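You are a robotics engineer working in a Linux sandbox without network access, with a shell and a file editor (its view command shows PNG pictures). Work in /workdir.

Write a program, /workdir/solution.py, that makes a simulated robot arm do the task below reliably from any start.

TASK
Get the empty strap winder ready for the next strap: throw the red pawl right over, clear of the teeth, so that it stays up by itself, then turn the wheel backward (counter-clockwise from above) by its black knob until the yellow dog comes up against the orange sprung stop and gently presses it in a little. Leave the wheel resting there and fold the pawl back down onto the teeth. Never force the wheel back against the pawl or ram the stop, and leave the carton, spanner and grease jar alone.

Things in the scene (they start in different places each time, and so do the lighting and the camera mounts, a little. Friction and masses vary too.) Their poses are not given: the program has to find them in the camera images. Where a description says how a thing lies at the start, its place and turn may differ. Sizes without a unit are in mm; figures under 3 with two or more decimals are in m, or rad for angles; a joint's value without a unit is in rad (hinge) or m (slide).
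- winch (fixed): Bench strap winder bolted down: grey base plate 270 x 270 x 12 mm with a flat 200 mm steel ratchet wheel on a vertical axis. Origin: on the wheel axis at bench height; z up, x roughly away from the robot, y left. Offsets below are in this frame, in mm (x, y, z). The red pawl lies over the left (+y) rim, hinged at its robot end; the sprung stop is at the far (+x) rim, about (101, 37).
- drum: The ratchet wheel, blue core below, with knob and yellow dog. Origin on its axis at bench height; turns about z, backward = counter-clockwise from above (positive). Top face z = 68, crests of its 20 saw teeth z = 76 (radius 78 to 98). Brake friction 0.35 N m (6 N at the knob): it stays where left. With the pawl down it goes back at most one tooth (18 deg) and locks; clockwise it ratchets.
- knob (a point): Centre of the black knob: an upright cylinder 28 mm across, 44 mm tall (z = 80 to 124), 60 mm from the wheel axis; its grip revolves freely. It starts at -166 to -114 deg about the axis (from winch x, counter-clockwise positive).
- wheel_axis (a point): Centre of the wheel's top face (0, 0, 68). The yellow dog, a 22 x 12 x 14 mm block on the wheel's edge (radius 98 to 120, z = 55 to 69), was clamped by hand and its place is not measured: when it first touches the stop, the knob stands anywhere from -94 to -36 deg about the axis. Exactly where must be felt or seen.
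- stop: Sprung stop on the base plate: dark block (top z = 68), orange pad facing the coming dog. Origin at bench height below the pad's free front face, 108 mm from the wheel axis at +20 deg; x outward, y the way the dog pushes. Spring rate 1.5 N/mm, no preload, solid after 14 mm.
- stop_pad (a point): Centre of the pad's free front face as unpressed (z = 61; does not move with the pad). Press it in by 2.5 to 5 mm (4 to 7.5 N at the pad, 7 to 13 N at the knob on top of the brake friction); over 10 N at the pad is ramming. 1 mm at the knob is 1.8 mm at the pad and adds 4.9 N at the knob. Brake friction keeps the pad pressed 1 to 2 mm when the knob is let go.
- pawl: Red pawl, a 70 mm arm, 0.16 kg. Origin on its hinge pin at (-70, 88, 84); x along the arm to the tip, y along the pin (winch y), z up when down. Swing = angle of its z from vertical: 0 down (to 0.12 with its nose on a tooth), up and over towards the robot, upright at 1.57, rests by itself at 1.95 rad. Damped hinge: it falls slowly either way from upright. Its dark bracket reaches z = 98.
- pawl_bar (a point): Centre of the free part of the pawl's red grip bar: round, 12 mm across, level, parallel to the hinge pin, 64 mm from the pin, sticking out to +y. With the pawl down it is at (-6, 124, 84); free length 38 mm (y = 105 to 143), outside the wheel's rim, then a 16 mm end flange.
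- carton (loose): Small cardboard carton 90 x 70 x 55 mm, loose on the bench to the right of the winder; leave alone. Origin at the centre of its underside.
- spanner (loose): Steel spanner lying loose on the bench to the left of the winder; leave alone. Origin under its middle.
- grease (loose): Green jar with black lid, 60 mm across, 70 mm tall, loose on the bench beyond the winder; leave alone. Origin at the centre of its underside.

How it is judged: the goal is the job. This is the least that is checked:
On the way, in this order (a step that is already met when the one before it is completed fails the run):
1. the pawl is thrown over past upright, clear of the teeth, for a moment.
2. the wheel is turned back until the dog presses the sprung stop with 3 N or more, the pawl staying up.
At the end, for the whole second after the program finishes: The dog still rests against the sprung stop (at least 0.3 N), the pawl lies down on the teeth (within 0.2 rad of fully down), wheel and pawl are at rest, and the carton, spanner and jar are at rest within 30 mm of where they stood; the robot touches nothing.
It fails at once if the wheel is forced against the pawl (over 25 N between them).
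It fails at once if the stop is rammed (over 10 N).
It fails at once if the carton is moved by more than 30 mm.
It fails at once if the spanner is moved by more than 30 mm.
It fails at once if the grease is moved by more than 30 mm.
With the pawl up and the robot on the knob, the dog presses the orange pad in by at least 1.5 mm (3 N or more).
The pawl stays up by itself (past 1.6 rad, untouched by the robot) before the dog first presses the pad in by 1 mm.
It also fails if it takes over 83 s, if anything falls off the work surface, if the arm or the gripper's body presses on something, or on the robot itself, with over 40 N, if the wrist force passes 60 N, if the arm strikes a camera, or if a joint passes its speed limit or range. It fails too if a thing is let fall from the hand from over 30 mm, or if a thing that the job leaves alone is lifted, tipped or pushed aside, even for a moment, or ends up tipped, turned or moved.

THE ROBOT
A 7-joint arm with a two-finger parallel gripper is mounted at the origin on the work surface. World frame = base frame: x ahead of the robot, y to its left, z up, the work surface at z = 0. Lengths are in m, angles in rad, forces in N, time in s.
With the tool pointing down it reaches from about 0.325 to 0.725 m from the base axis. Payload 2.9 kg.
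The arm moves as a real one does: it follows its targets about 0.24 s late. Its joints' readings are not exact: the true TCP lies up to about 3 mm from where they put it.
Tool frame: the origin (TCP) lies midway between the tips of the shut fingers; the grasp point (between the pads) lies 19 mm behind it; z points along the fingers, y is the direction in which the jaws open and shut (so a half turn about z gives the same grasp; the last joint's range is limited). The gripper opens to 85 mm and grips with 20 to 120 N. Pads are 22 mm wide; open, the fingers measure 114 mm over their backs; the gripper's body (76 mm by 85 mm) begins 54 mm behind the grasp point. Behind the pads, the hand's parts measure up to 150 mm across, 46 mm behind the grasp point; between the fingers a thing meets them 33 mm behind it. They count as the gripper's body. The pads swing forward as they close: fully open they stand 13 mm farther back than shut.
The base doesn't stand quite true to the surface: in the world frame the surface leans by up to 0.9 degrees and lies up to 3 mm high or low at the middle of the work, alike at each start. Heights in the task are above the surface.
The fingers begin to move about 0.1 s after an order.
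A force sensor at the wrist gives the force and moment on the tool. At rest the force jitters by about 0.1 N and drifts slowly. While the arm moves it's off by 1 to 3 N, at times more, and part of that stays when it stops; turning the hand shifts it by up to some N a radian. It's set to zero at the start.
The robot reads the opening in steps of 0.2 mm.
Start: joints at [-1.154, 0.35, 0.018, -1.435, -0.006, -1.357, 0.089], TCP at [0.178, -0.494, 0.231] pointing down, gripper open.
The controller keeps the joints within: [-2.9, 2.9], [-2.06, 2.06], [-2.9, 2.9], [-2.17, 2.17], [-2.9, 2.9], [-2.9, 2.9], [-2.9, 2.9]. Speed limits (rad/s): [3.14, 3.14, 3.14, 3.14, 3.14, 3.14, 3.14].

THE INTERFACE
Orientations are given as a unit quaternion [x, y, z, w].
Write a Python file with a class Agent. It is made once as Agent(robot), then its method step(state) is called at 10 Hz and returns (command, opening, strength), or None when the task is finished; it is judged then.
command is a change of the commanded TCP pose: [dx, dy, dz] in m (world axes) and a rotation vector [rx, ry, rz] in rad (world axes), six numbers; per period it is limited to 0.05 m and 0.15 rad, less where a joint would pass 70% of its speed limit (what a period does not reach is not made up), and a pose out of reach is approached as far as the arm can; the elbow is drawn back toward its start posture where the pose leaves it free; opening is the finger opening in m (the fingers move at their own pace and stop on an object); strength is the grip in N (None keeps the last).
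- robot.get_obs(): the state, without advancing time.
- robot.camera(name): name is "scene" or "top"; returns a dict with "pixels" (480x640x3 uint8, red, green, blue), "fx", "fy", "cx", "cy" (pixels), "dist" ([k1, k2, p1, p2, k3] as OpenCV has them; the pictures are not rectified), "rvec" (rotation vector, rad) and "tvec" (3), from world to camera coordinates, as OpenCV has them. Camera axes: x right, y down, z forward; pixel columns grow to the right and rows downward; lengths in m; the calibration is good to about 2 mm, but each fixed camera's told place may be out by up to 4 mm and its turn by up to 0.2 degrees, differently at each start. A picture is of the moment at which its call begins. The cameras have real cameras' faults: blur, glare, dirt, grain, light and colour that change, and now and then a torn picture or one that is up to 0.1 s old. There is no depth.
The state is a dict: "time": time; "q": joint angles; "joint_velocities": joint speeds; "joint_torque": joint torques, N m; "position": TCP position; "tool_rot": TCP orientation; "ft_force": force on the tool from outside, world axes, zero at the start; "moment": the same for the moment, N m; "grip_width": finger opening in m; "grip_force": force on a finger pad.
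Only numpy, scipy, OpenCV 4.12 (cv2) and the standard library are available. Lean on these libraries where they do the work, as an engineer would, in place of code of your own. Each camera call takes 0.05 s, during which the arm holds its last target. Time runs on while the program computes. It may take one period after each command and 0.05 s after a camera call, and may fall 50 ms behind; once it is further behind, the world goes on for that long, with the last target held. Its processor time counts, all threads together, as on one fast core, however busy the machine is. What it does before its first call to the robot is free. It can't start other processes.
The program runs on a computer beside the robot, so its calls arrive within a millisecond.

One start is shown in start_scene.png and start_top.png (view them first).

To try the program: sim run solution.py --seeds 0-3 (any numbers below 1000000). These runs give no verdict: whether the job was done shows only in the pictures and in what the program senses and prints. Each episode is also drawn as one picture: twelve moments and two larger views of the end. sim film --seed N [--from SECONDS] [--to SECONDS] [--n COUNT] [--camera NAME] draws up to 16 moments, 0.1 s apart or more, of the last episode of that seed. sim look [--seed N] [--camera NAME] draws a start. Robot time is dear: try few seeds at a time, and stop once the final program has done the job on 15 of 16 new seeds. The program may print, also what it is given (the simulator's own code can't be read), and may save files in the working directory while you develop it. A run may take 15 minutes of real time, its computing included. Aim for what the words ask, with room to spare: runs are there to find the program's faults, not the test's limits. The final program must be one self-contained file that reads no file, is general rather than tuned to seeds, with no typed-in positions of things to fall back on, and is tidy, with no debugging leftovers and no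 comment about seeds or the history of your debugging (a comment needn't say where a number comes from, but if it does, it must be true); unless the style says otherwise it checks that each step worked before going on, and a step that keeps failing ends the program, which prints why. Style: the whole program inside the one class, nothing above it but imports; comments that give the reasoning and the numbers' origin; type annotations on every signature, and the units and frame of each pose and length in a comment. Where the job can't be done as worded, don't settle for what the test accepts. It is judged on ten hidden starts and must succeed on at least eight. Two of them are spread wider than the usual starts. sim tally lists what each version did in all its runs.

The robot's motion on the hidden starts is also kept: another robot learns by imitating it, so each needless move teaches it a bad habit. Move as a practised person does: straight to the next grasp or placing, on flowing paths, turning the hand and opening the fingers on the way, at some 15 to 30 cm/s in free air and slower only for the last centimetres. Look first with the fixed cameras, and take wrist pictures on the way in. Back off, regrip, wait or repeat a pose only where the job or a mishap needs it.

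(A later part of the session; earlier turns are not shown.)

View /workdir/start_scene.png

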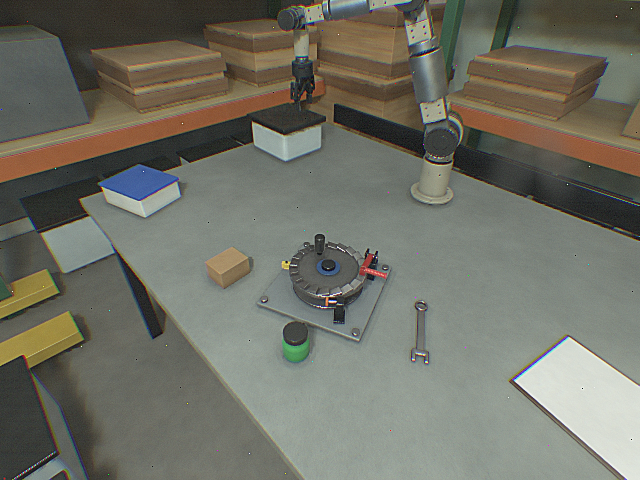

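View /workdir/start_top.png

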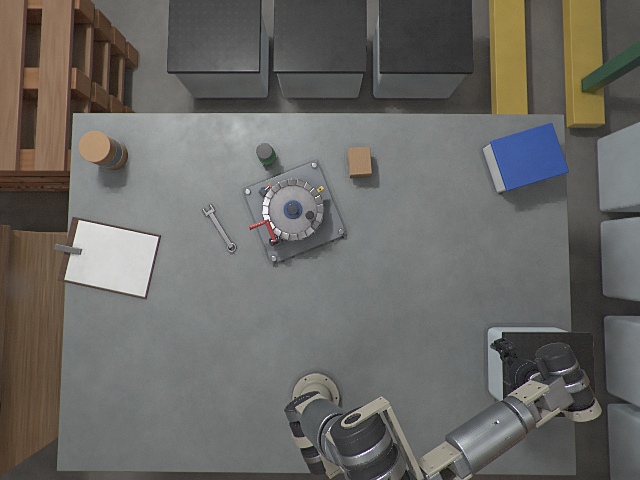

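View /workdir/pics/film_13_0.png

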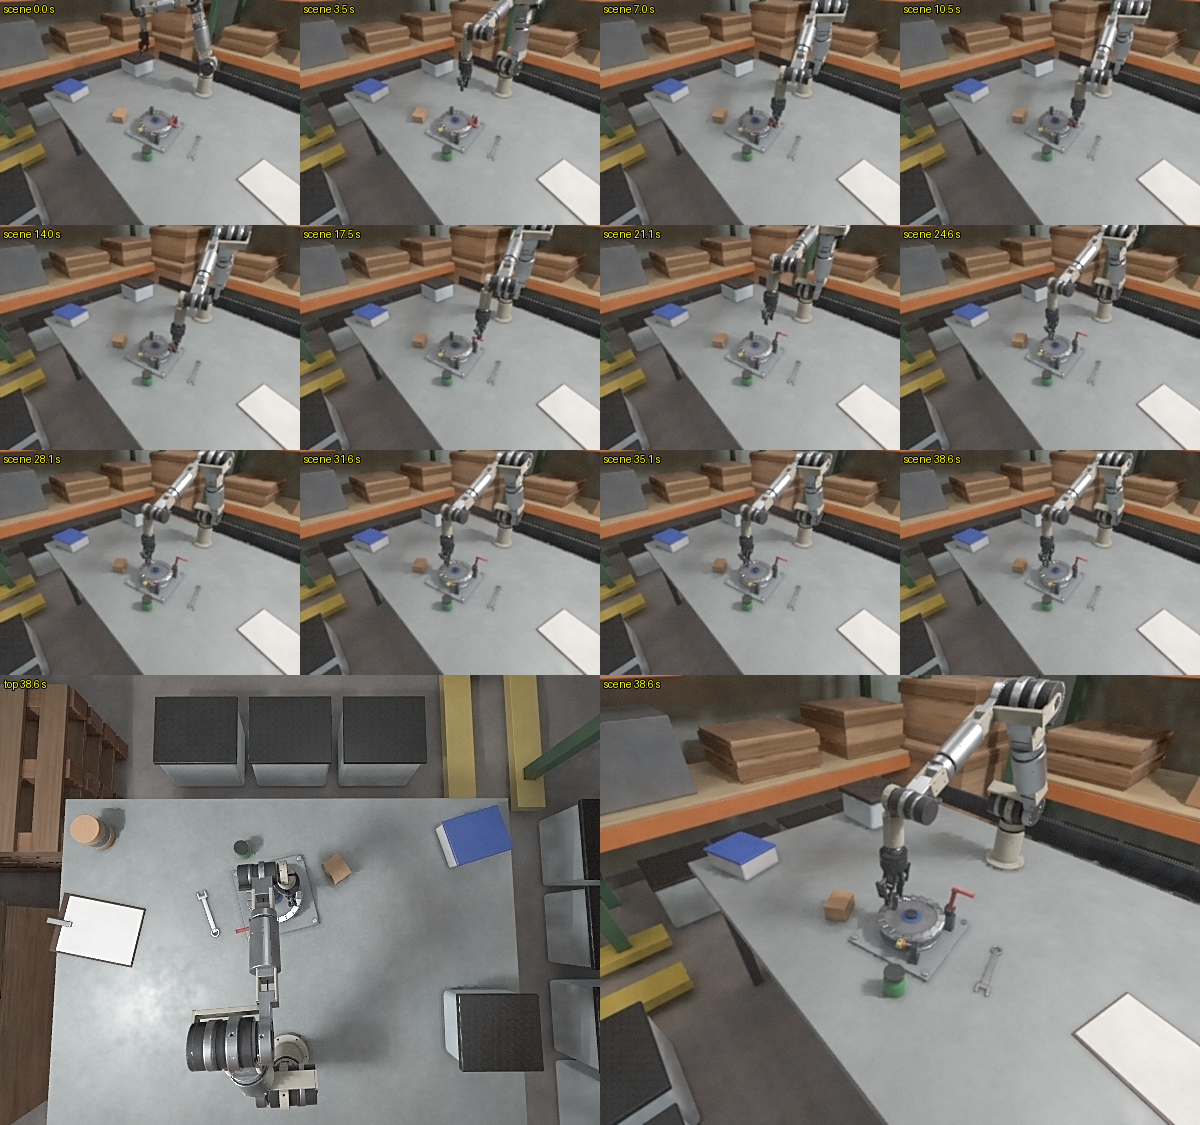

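```bash
cd /workdir; python3 - <<'E'
import pickle,numpy as np
from scipy.spatial.transform import Rotation as R
from scipy.optimize import least_squares
np.set_printoptions(precision=4,suppress=True)
m,L=pickle.load(open('data/exp.pkl','rb'))
for i in (0,30,45,48,52,80,150,170,188,215,300,360):
    l=L[i]; M=R.from_quat(l['tool_rot']).as_matrix()
    print(l['tag'],M[:,2],np.degrees(np.arctan2(M[1,1],M[0,1])-m[3]).round(2),l['q'],np.hypot(*l['position'][:2]).round(3))
# elbow angle vs wrist distance
P=np.array([l['position'] for l in L]);Q=np.array([l['q'] for l in L]);Z=np.array([R.from_quat(l['tool_rot']).as_matrix()[:,2] for l in L])
def fk(p,q):
    h,a,b,t,e=p; T=R.identity(); x=np.array([0,0,h])
    T=R.from_euler('ZYZ',[q[0],q[1],q[2]]); x=x+T.apply([e,0,a]); T=T*R.from_euler('Y',-q[3]); x=x+T.apply([-e,0,b]); return x
f=least_squares(lambda p:np.concatenate([fk(p,q)+z*p[3]-x for q,z,x in zip(Q[::3],Z[::3],P[::3])]),[.3,.4,.4,.3,0]);print(f.x,np.abs(f.fun).max())
h,a,b,t,e=f.x
for q4 in (-2.17,0):
  d=np.linalg.norm(fk(f.x,[0,0,0,q4])-[0,0,h]); print([ (z,np.sqrt(d*d-(z+t-h)**2).round(3)) for z in (.06,.09,.12,.18,.22)])
E
```

```text
app [ 0.0017  0.0122 -0.9999] -173.39 [-1.1498  0.3549  0.0224 -1.4415 -0.001  -1.3557  0.0909] 0.523
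app [ 0.0005 -0.0133 -0.9999] -180.1 [-0.0208  0.2568  0.3377 -1.628  -0.1015 -1.2757  1.6731] 0.498
hold [-0.006  -0.0138 -0.9999] -180.3 [ 0.2313  0.5082  0.2139 -1.6278 -0.1326 -1.0304  1.8285] 0.546
close [-0.0042 -0.0099 -0.9999] -180.08 [ 0.2477  0.5111  0.1962 -1.62   -0.1201 -1.0297  1.8184] 0.548
close [-0.0032 -0.0115 -0.9999] -180.03 [ 0.2663  0.5146  0.1658 -1.6132 -0.1057 -1.0297  1.8014] 0.548
probex [ 0.0018 -0.0103 -0.9999] -180.26 [ 0.339   0.5403  0.0633 -1.5708 -0.0498 -1.0341  1.7582] 0.555
arc [-0.0028 -0.0124 -0.9999] -180.26 [ 0.3738  0.5498  0.0141 -1.5523 -0.0205 -1.0469  1.7354] 0.555
arc [ 0.0098 -0.0162 -0.9998] -179.82 [ 0.4139  0.3738 -0.0141 -1.6436 -0.0151 -1.1217  1.7391] 0.505
open [-0.0077 -0.013  -0.9999] -180.35 [ 0.4357  0.3224 -0.0341 -1.7196  0.0021 -1.1119  1.7432] 0.474
hold [-0.0021 -0.0095 -1.    ] -180.4 [ 0.1006  0.5122 -0.0585 -1.5696  0.022  -1.0633  1.3806] 0.541
turn0.9 [-0.0135 -0.0144 -0.9998] -179.86 [ 0.0412  0.5725  0.025  -1.4655 -0.0302 -1.1183  1.408 ] 0.574
open [-0.0055 -0.014  -0.9999] -180.38 [ 0.0381  0.5875  0.0347 -1.4419 -0.0366 -1.1192  1.4244] 0.583
[ 3.1067  0.4983  0.4403  3.2131 -0.0461] 0.0550746401594438
[(0.06, np.float64(0.32)), (0.09, np.float64(0.302)), (0.12, np.float64(0.28)), (0.18, np.float64(0.219)), (0.22, np.float64(0.153))]
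[(0.06, np.float64(0.924)), (0.09, np.float64(0.918)), (0.12, np.float64(0.911)), (0.18, np.float64(0.894)), (0.22, np.float64(0.88))]
```

```bash
cd /workdir; python3 - <<'E'
import pickle,numpy as np
from scipy.spatial.transform import Rotation as R
from scipy.optimize import least_squares
np.set_printoptions(precision=4,suppress=True)
m,L=pickle.load(open('data/exp.pkl','rb'))
P=np.array([l['position'] for l in L]);Q=np.array([l['q'] for l in L]);Z=np.array([R.from_quat(l['tool_rot']).as_matrix()[:,2] for l in L])
d=lambda p,q: np.sqrt(p[1]**2+p[2]**2+2*p[1]*p[2]*np.cos(q))
for t in (.25,.3,.35):
  f=least_squares(lambda p:np.linalg.norm(P-Z*t-[0,0,p[0]],axis=1)-d(p,Q[:,3]),[.3,.4,.38]);print(f.x,np.abs(f.fun).max())
  print([(z,float(np.sqrt(d(f.x,2.17)**2-(z+t-f.x[0])**2).round(3))) for z in (.06,.09,.12,.18,.22)])
E
for s in 100 101 102 103 104 105 106 107 108 109 110 111 112 113 114 115 116 117 118 119; do sim look --seed $s --camera top >/dev/null; done
python3 - <<'E'
import cv2,numpy as np
ims=[cv2.imread(f'/workdir/pics/look_{s}.png')[120:420,160:480] for s in range(100,120)]
cv2.imwrite('/workdir/z.png',np.vstack([np.hstack(ims[i:i+5]) for i in range(0,20,5)]))
E
```

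View /workdir/z.png

```text
[0.1609 0.4828 0.3191] 0.01829481080864037
[(0.06, 0.373), (0.09, 0.359), (0.12, 0.343), (0.18, 0.298), (0.22, 0.256)]
[0.2111 0.4806 0.3228] 0.017997492916076552
[(0.06, 0.372), (0.09, 0.358), (0.12, 0.341), (0.18, 0.296), (0.22, 0.254)]
[0.2613 0.4783 0.3265] 0.017802513426973254
[(0.06, 0.37), (0.09, 0.357), (0.12, 0.34), (0.18, 0.295), (0.22, 0.253)]
[ WARN:0@0.014] global loadsave.cpp:275 findDecoder imread_('/workdir/pics/look_100.png'): can't open/read file: check file path/integrity
Traceback (most recent call last):
  File "<stdin>", line 2, in <module>
TypeError: 'NoneType' object is not subscriptable
```

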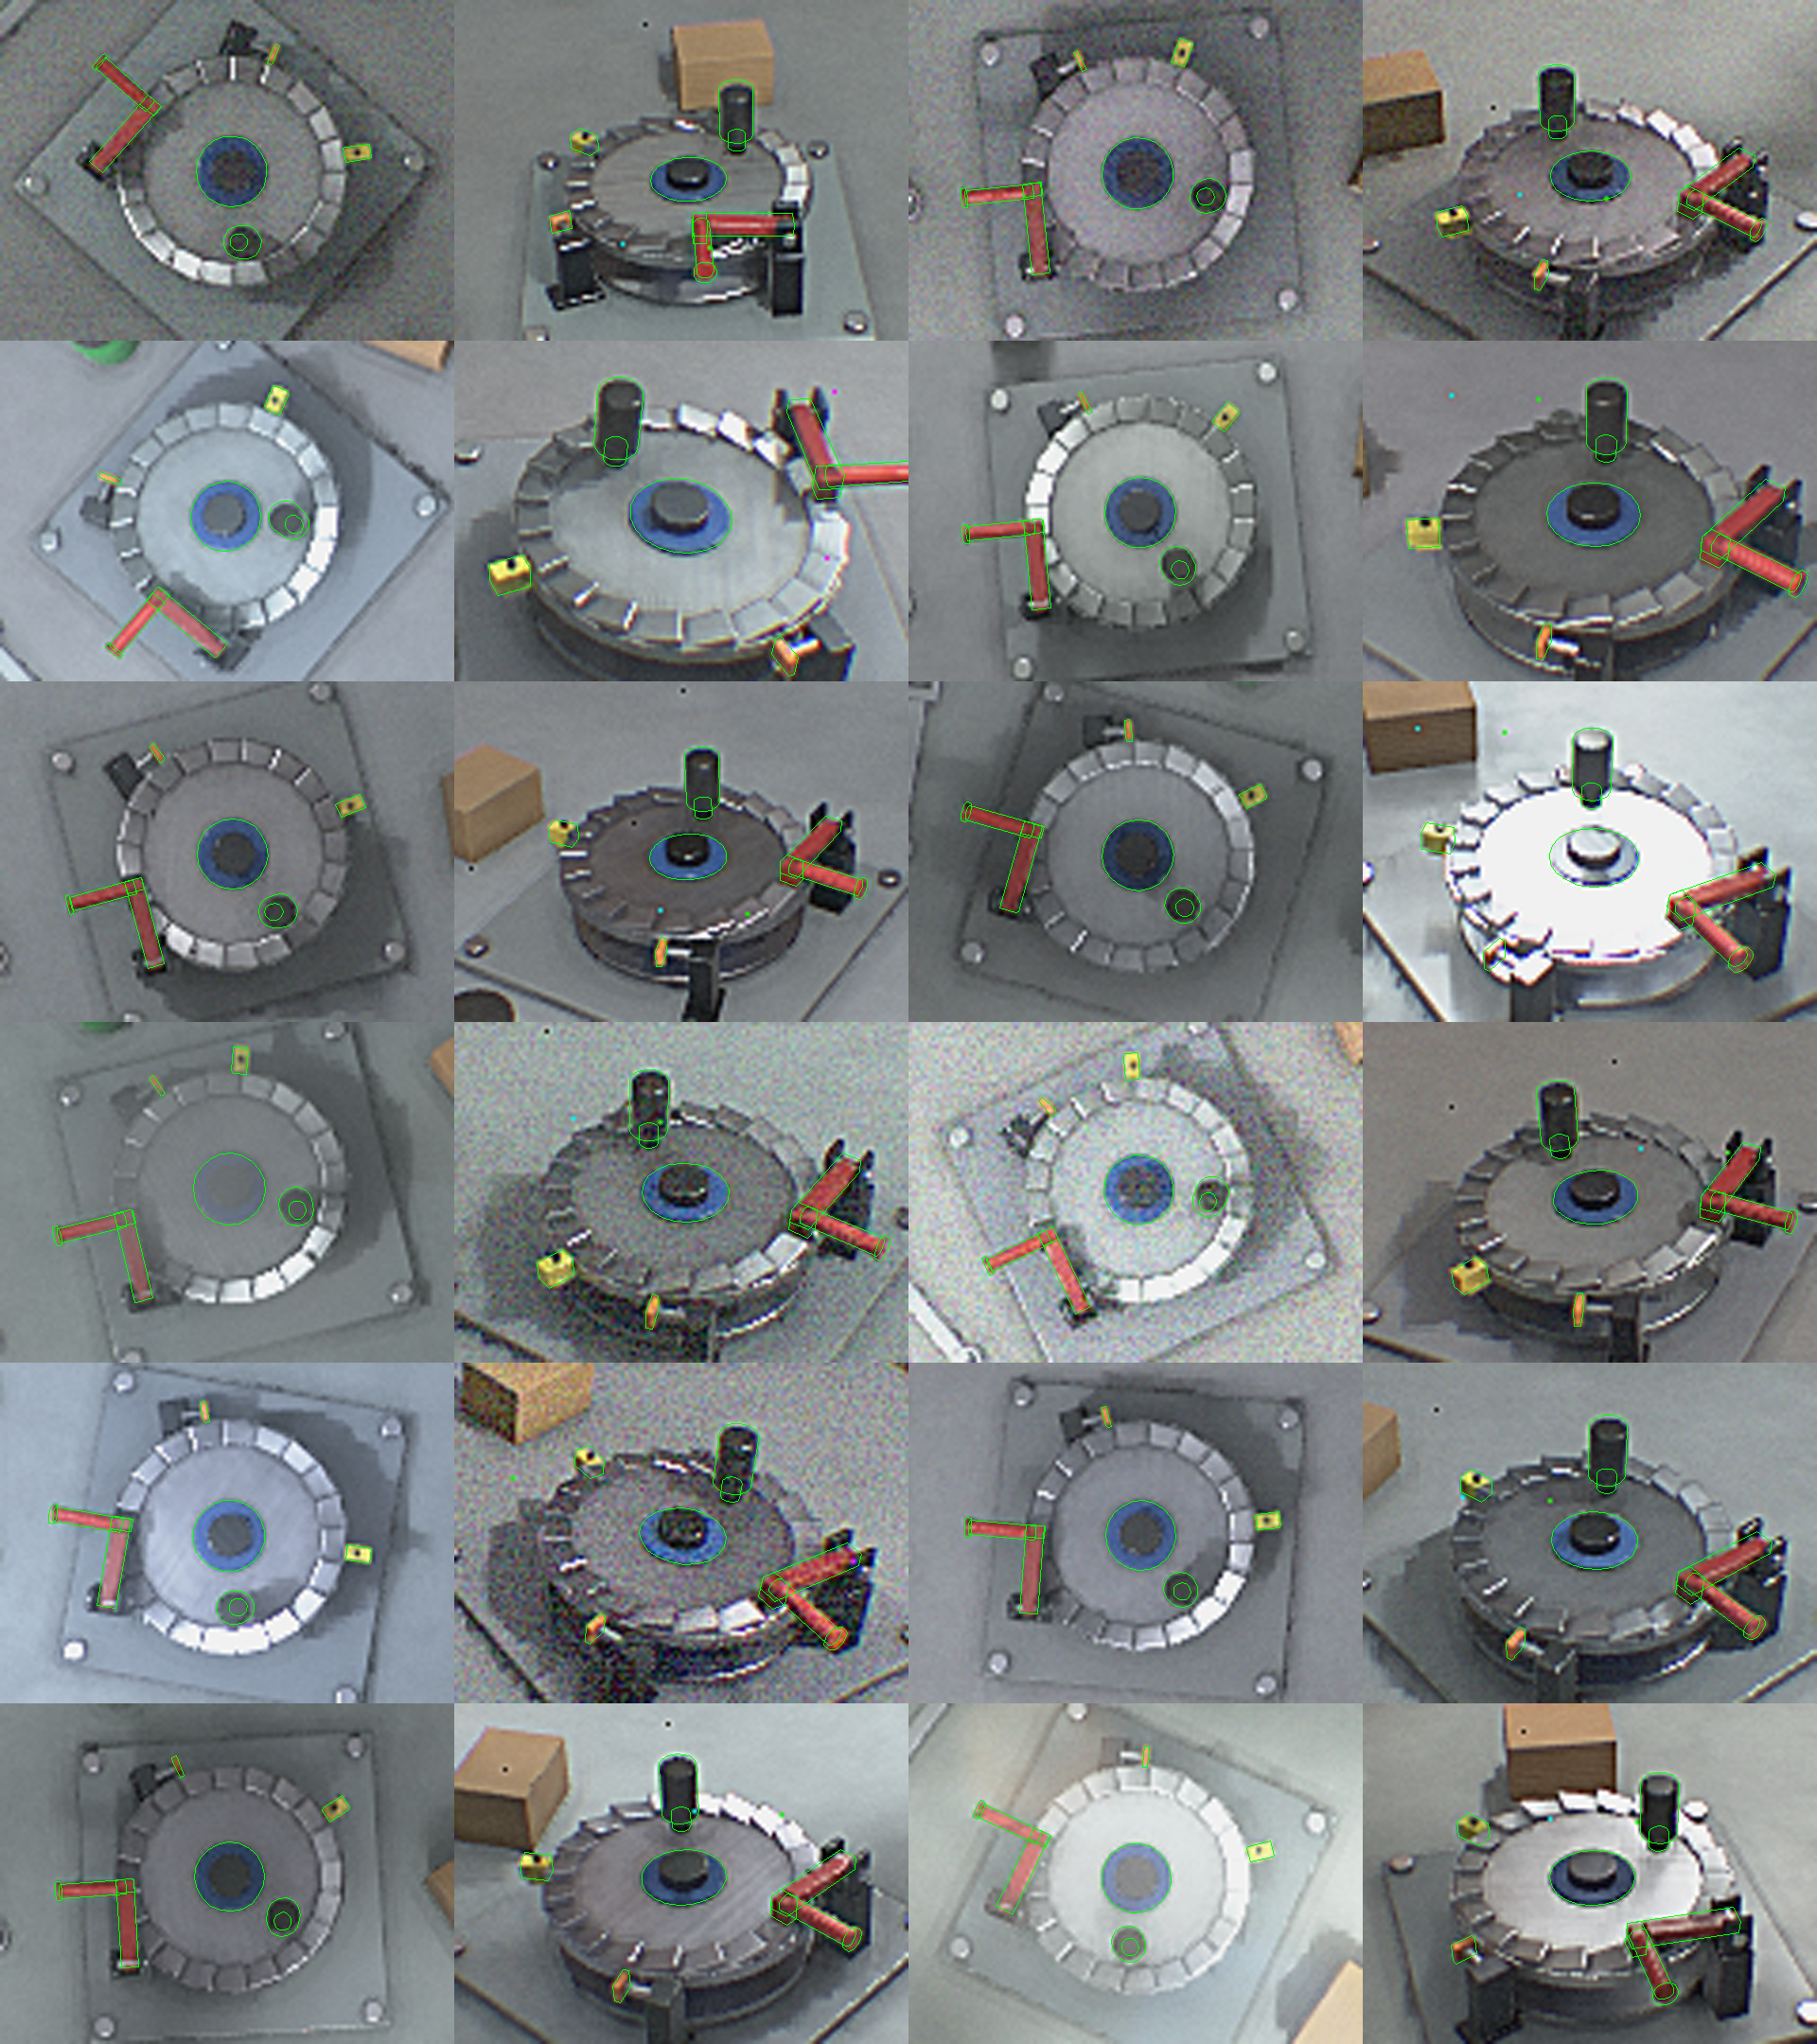

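```bash
cd /workdir; python3 - <<'E'
import cv2,numpy as np,glob,os
fs=sorted(glob.glob('pics/look_*.png'),key=os.path.getmtime)[-20:];print(fs)
ims=[cv2.imread(f)[120:420,160:480] for f in fs]
cv2.imwrite('/workdir/z.png',np.vstack([np.hstack(ims[i:i+5]) for i in range(0,20,5)]))
E
```

View /workdir/z.png

```text
['pics/look_3.png', 'pics/look_4.png', 'pics/look_5.png', 'pics/look_6.png', 'pics/look_7.png', 'pics/look_8.png', 'pics/look_9.png', 'pics/look_10.png', 'pics/look_11.png', 'pics/look_12.png', 'pics/look_13.png', 'pics/look_14.png', 'pics/look_15.png', 'pics/look_16.png', 'pics/look_17.png', 'pics/look_18.png', 'pics/look_19.png', 'pics/look_20.png', 'pics/look_21.png', 'pics/look_22.png']
```

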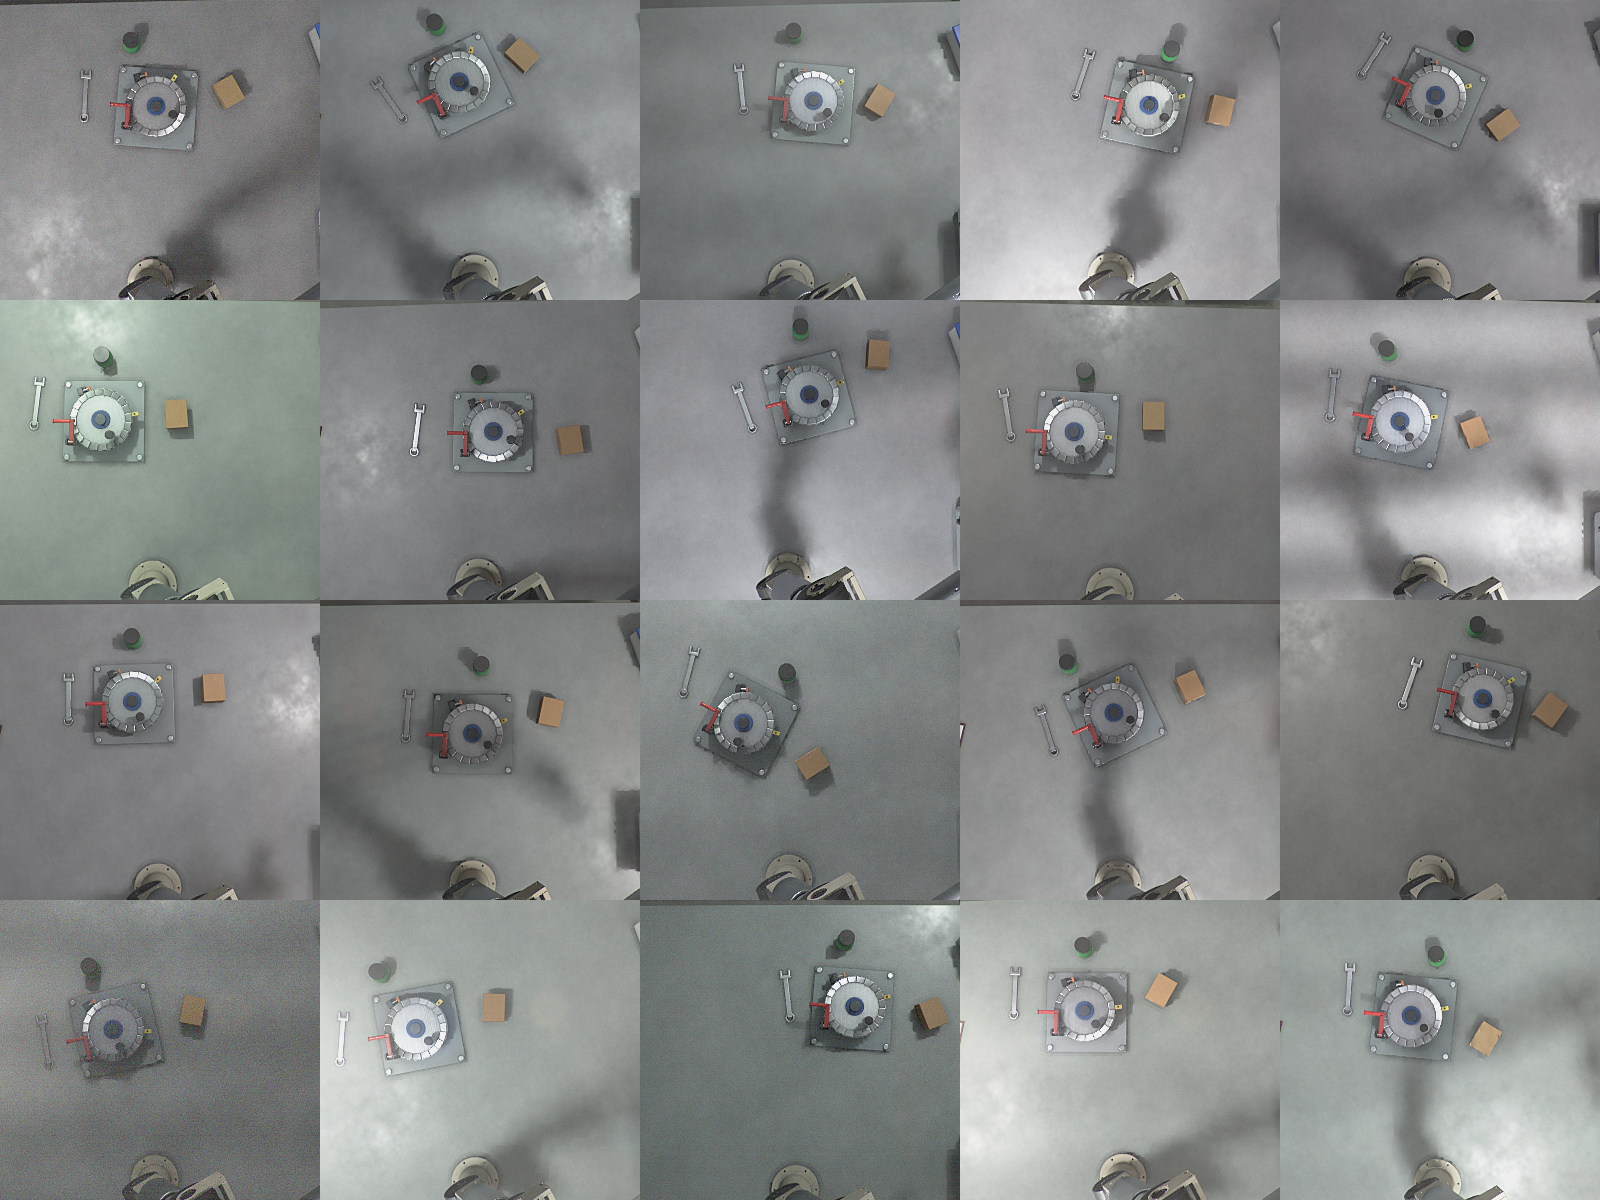

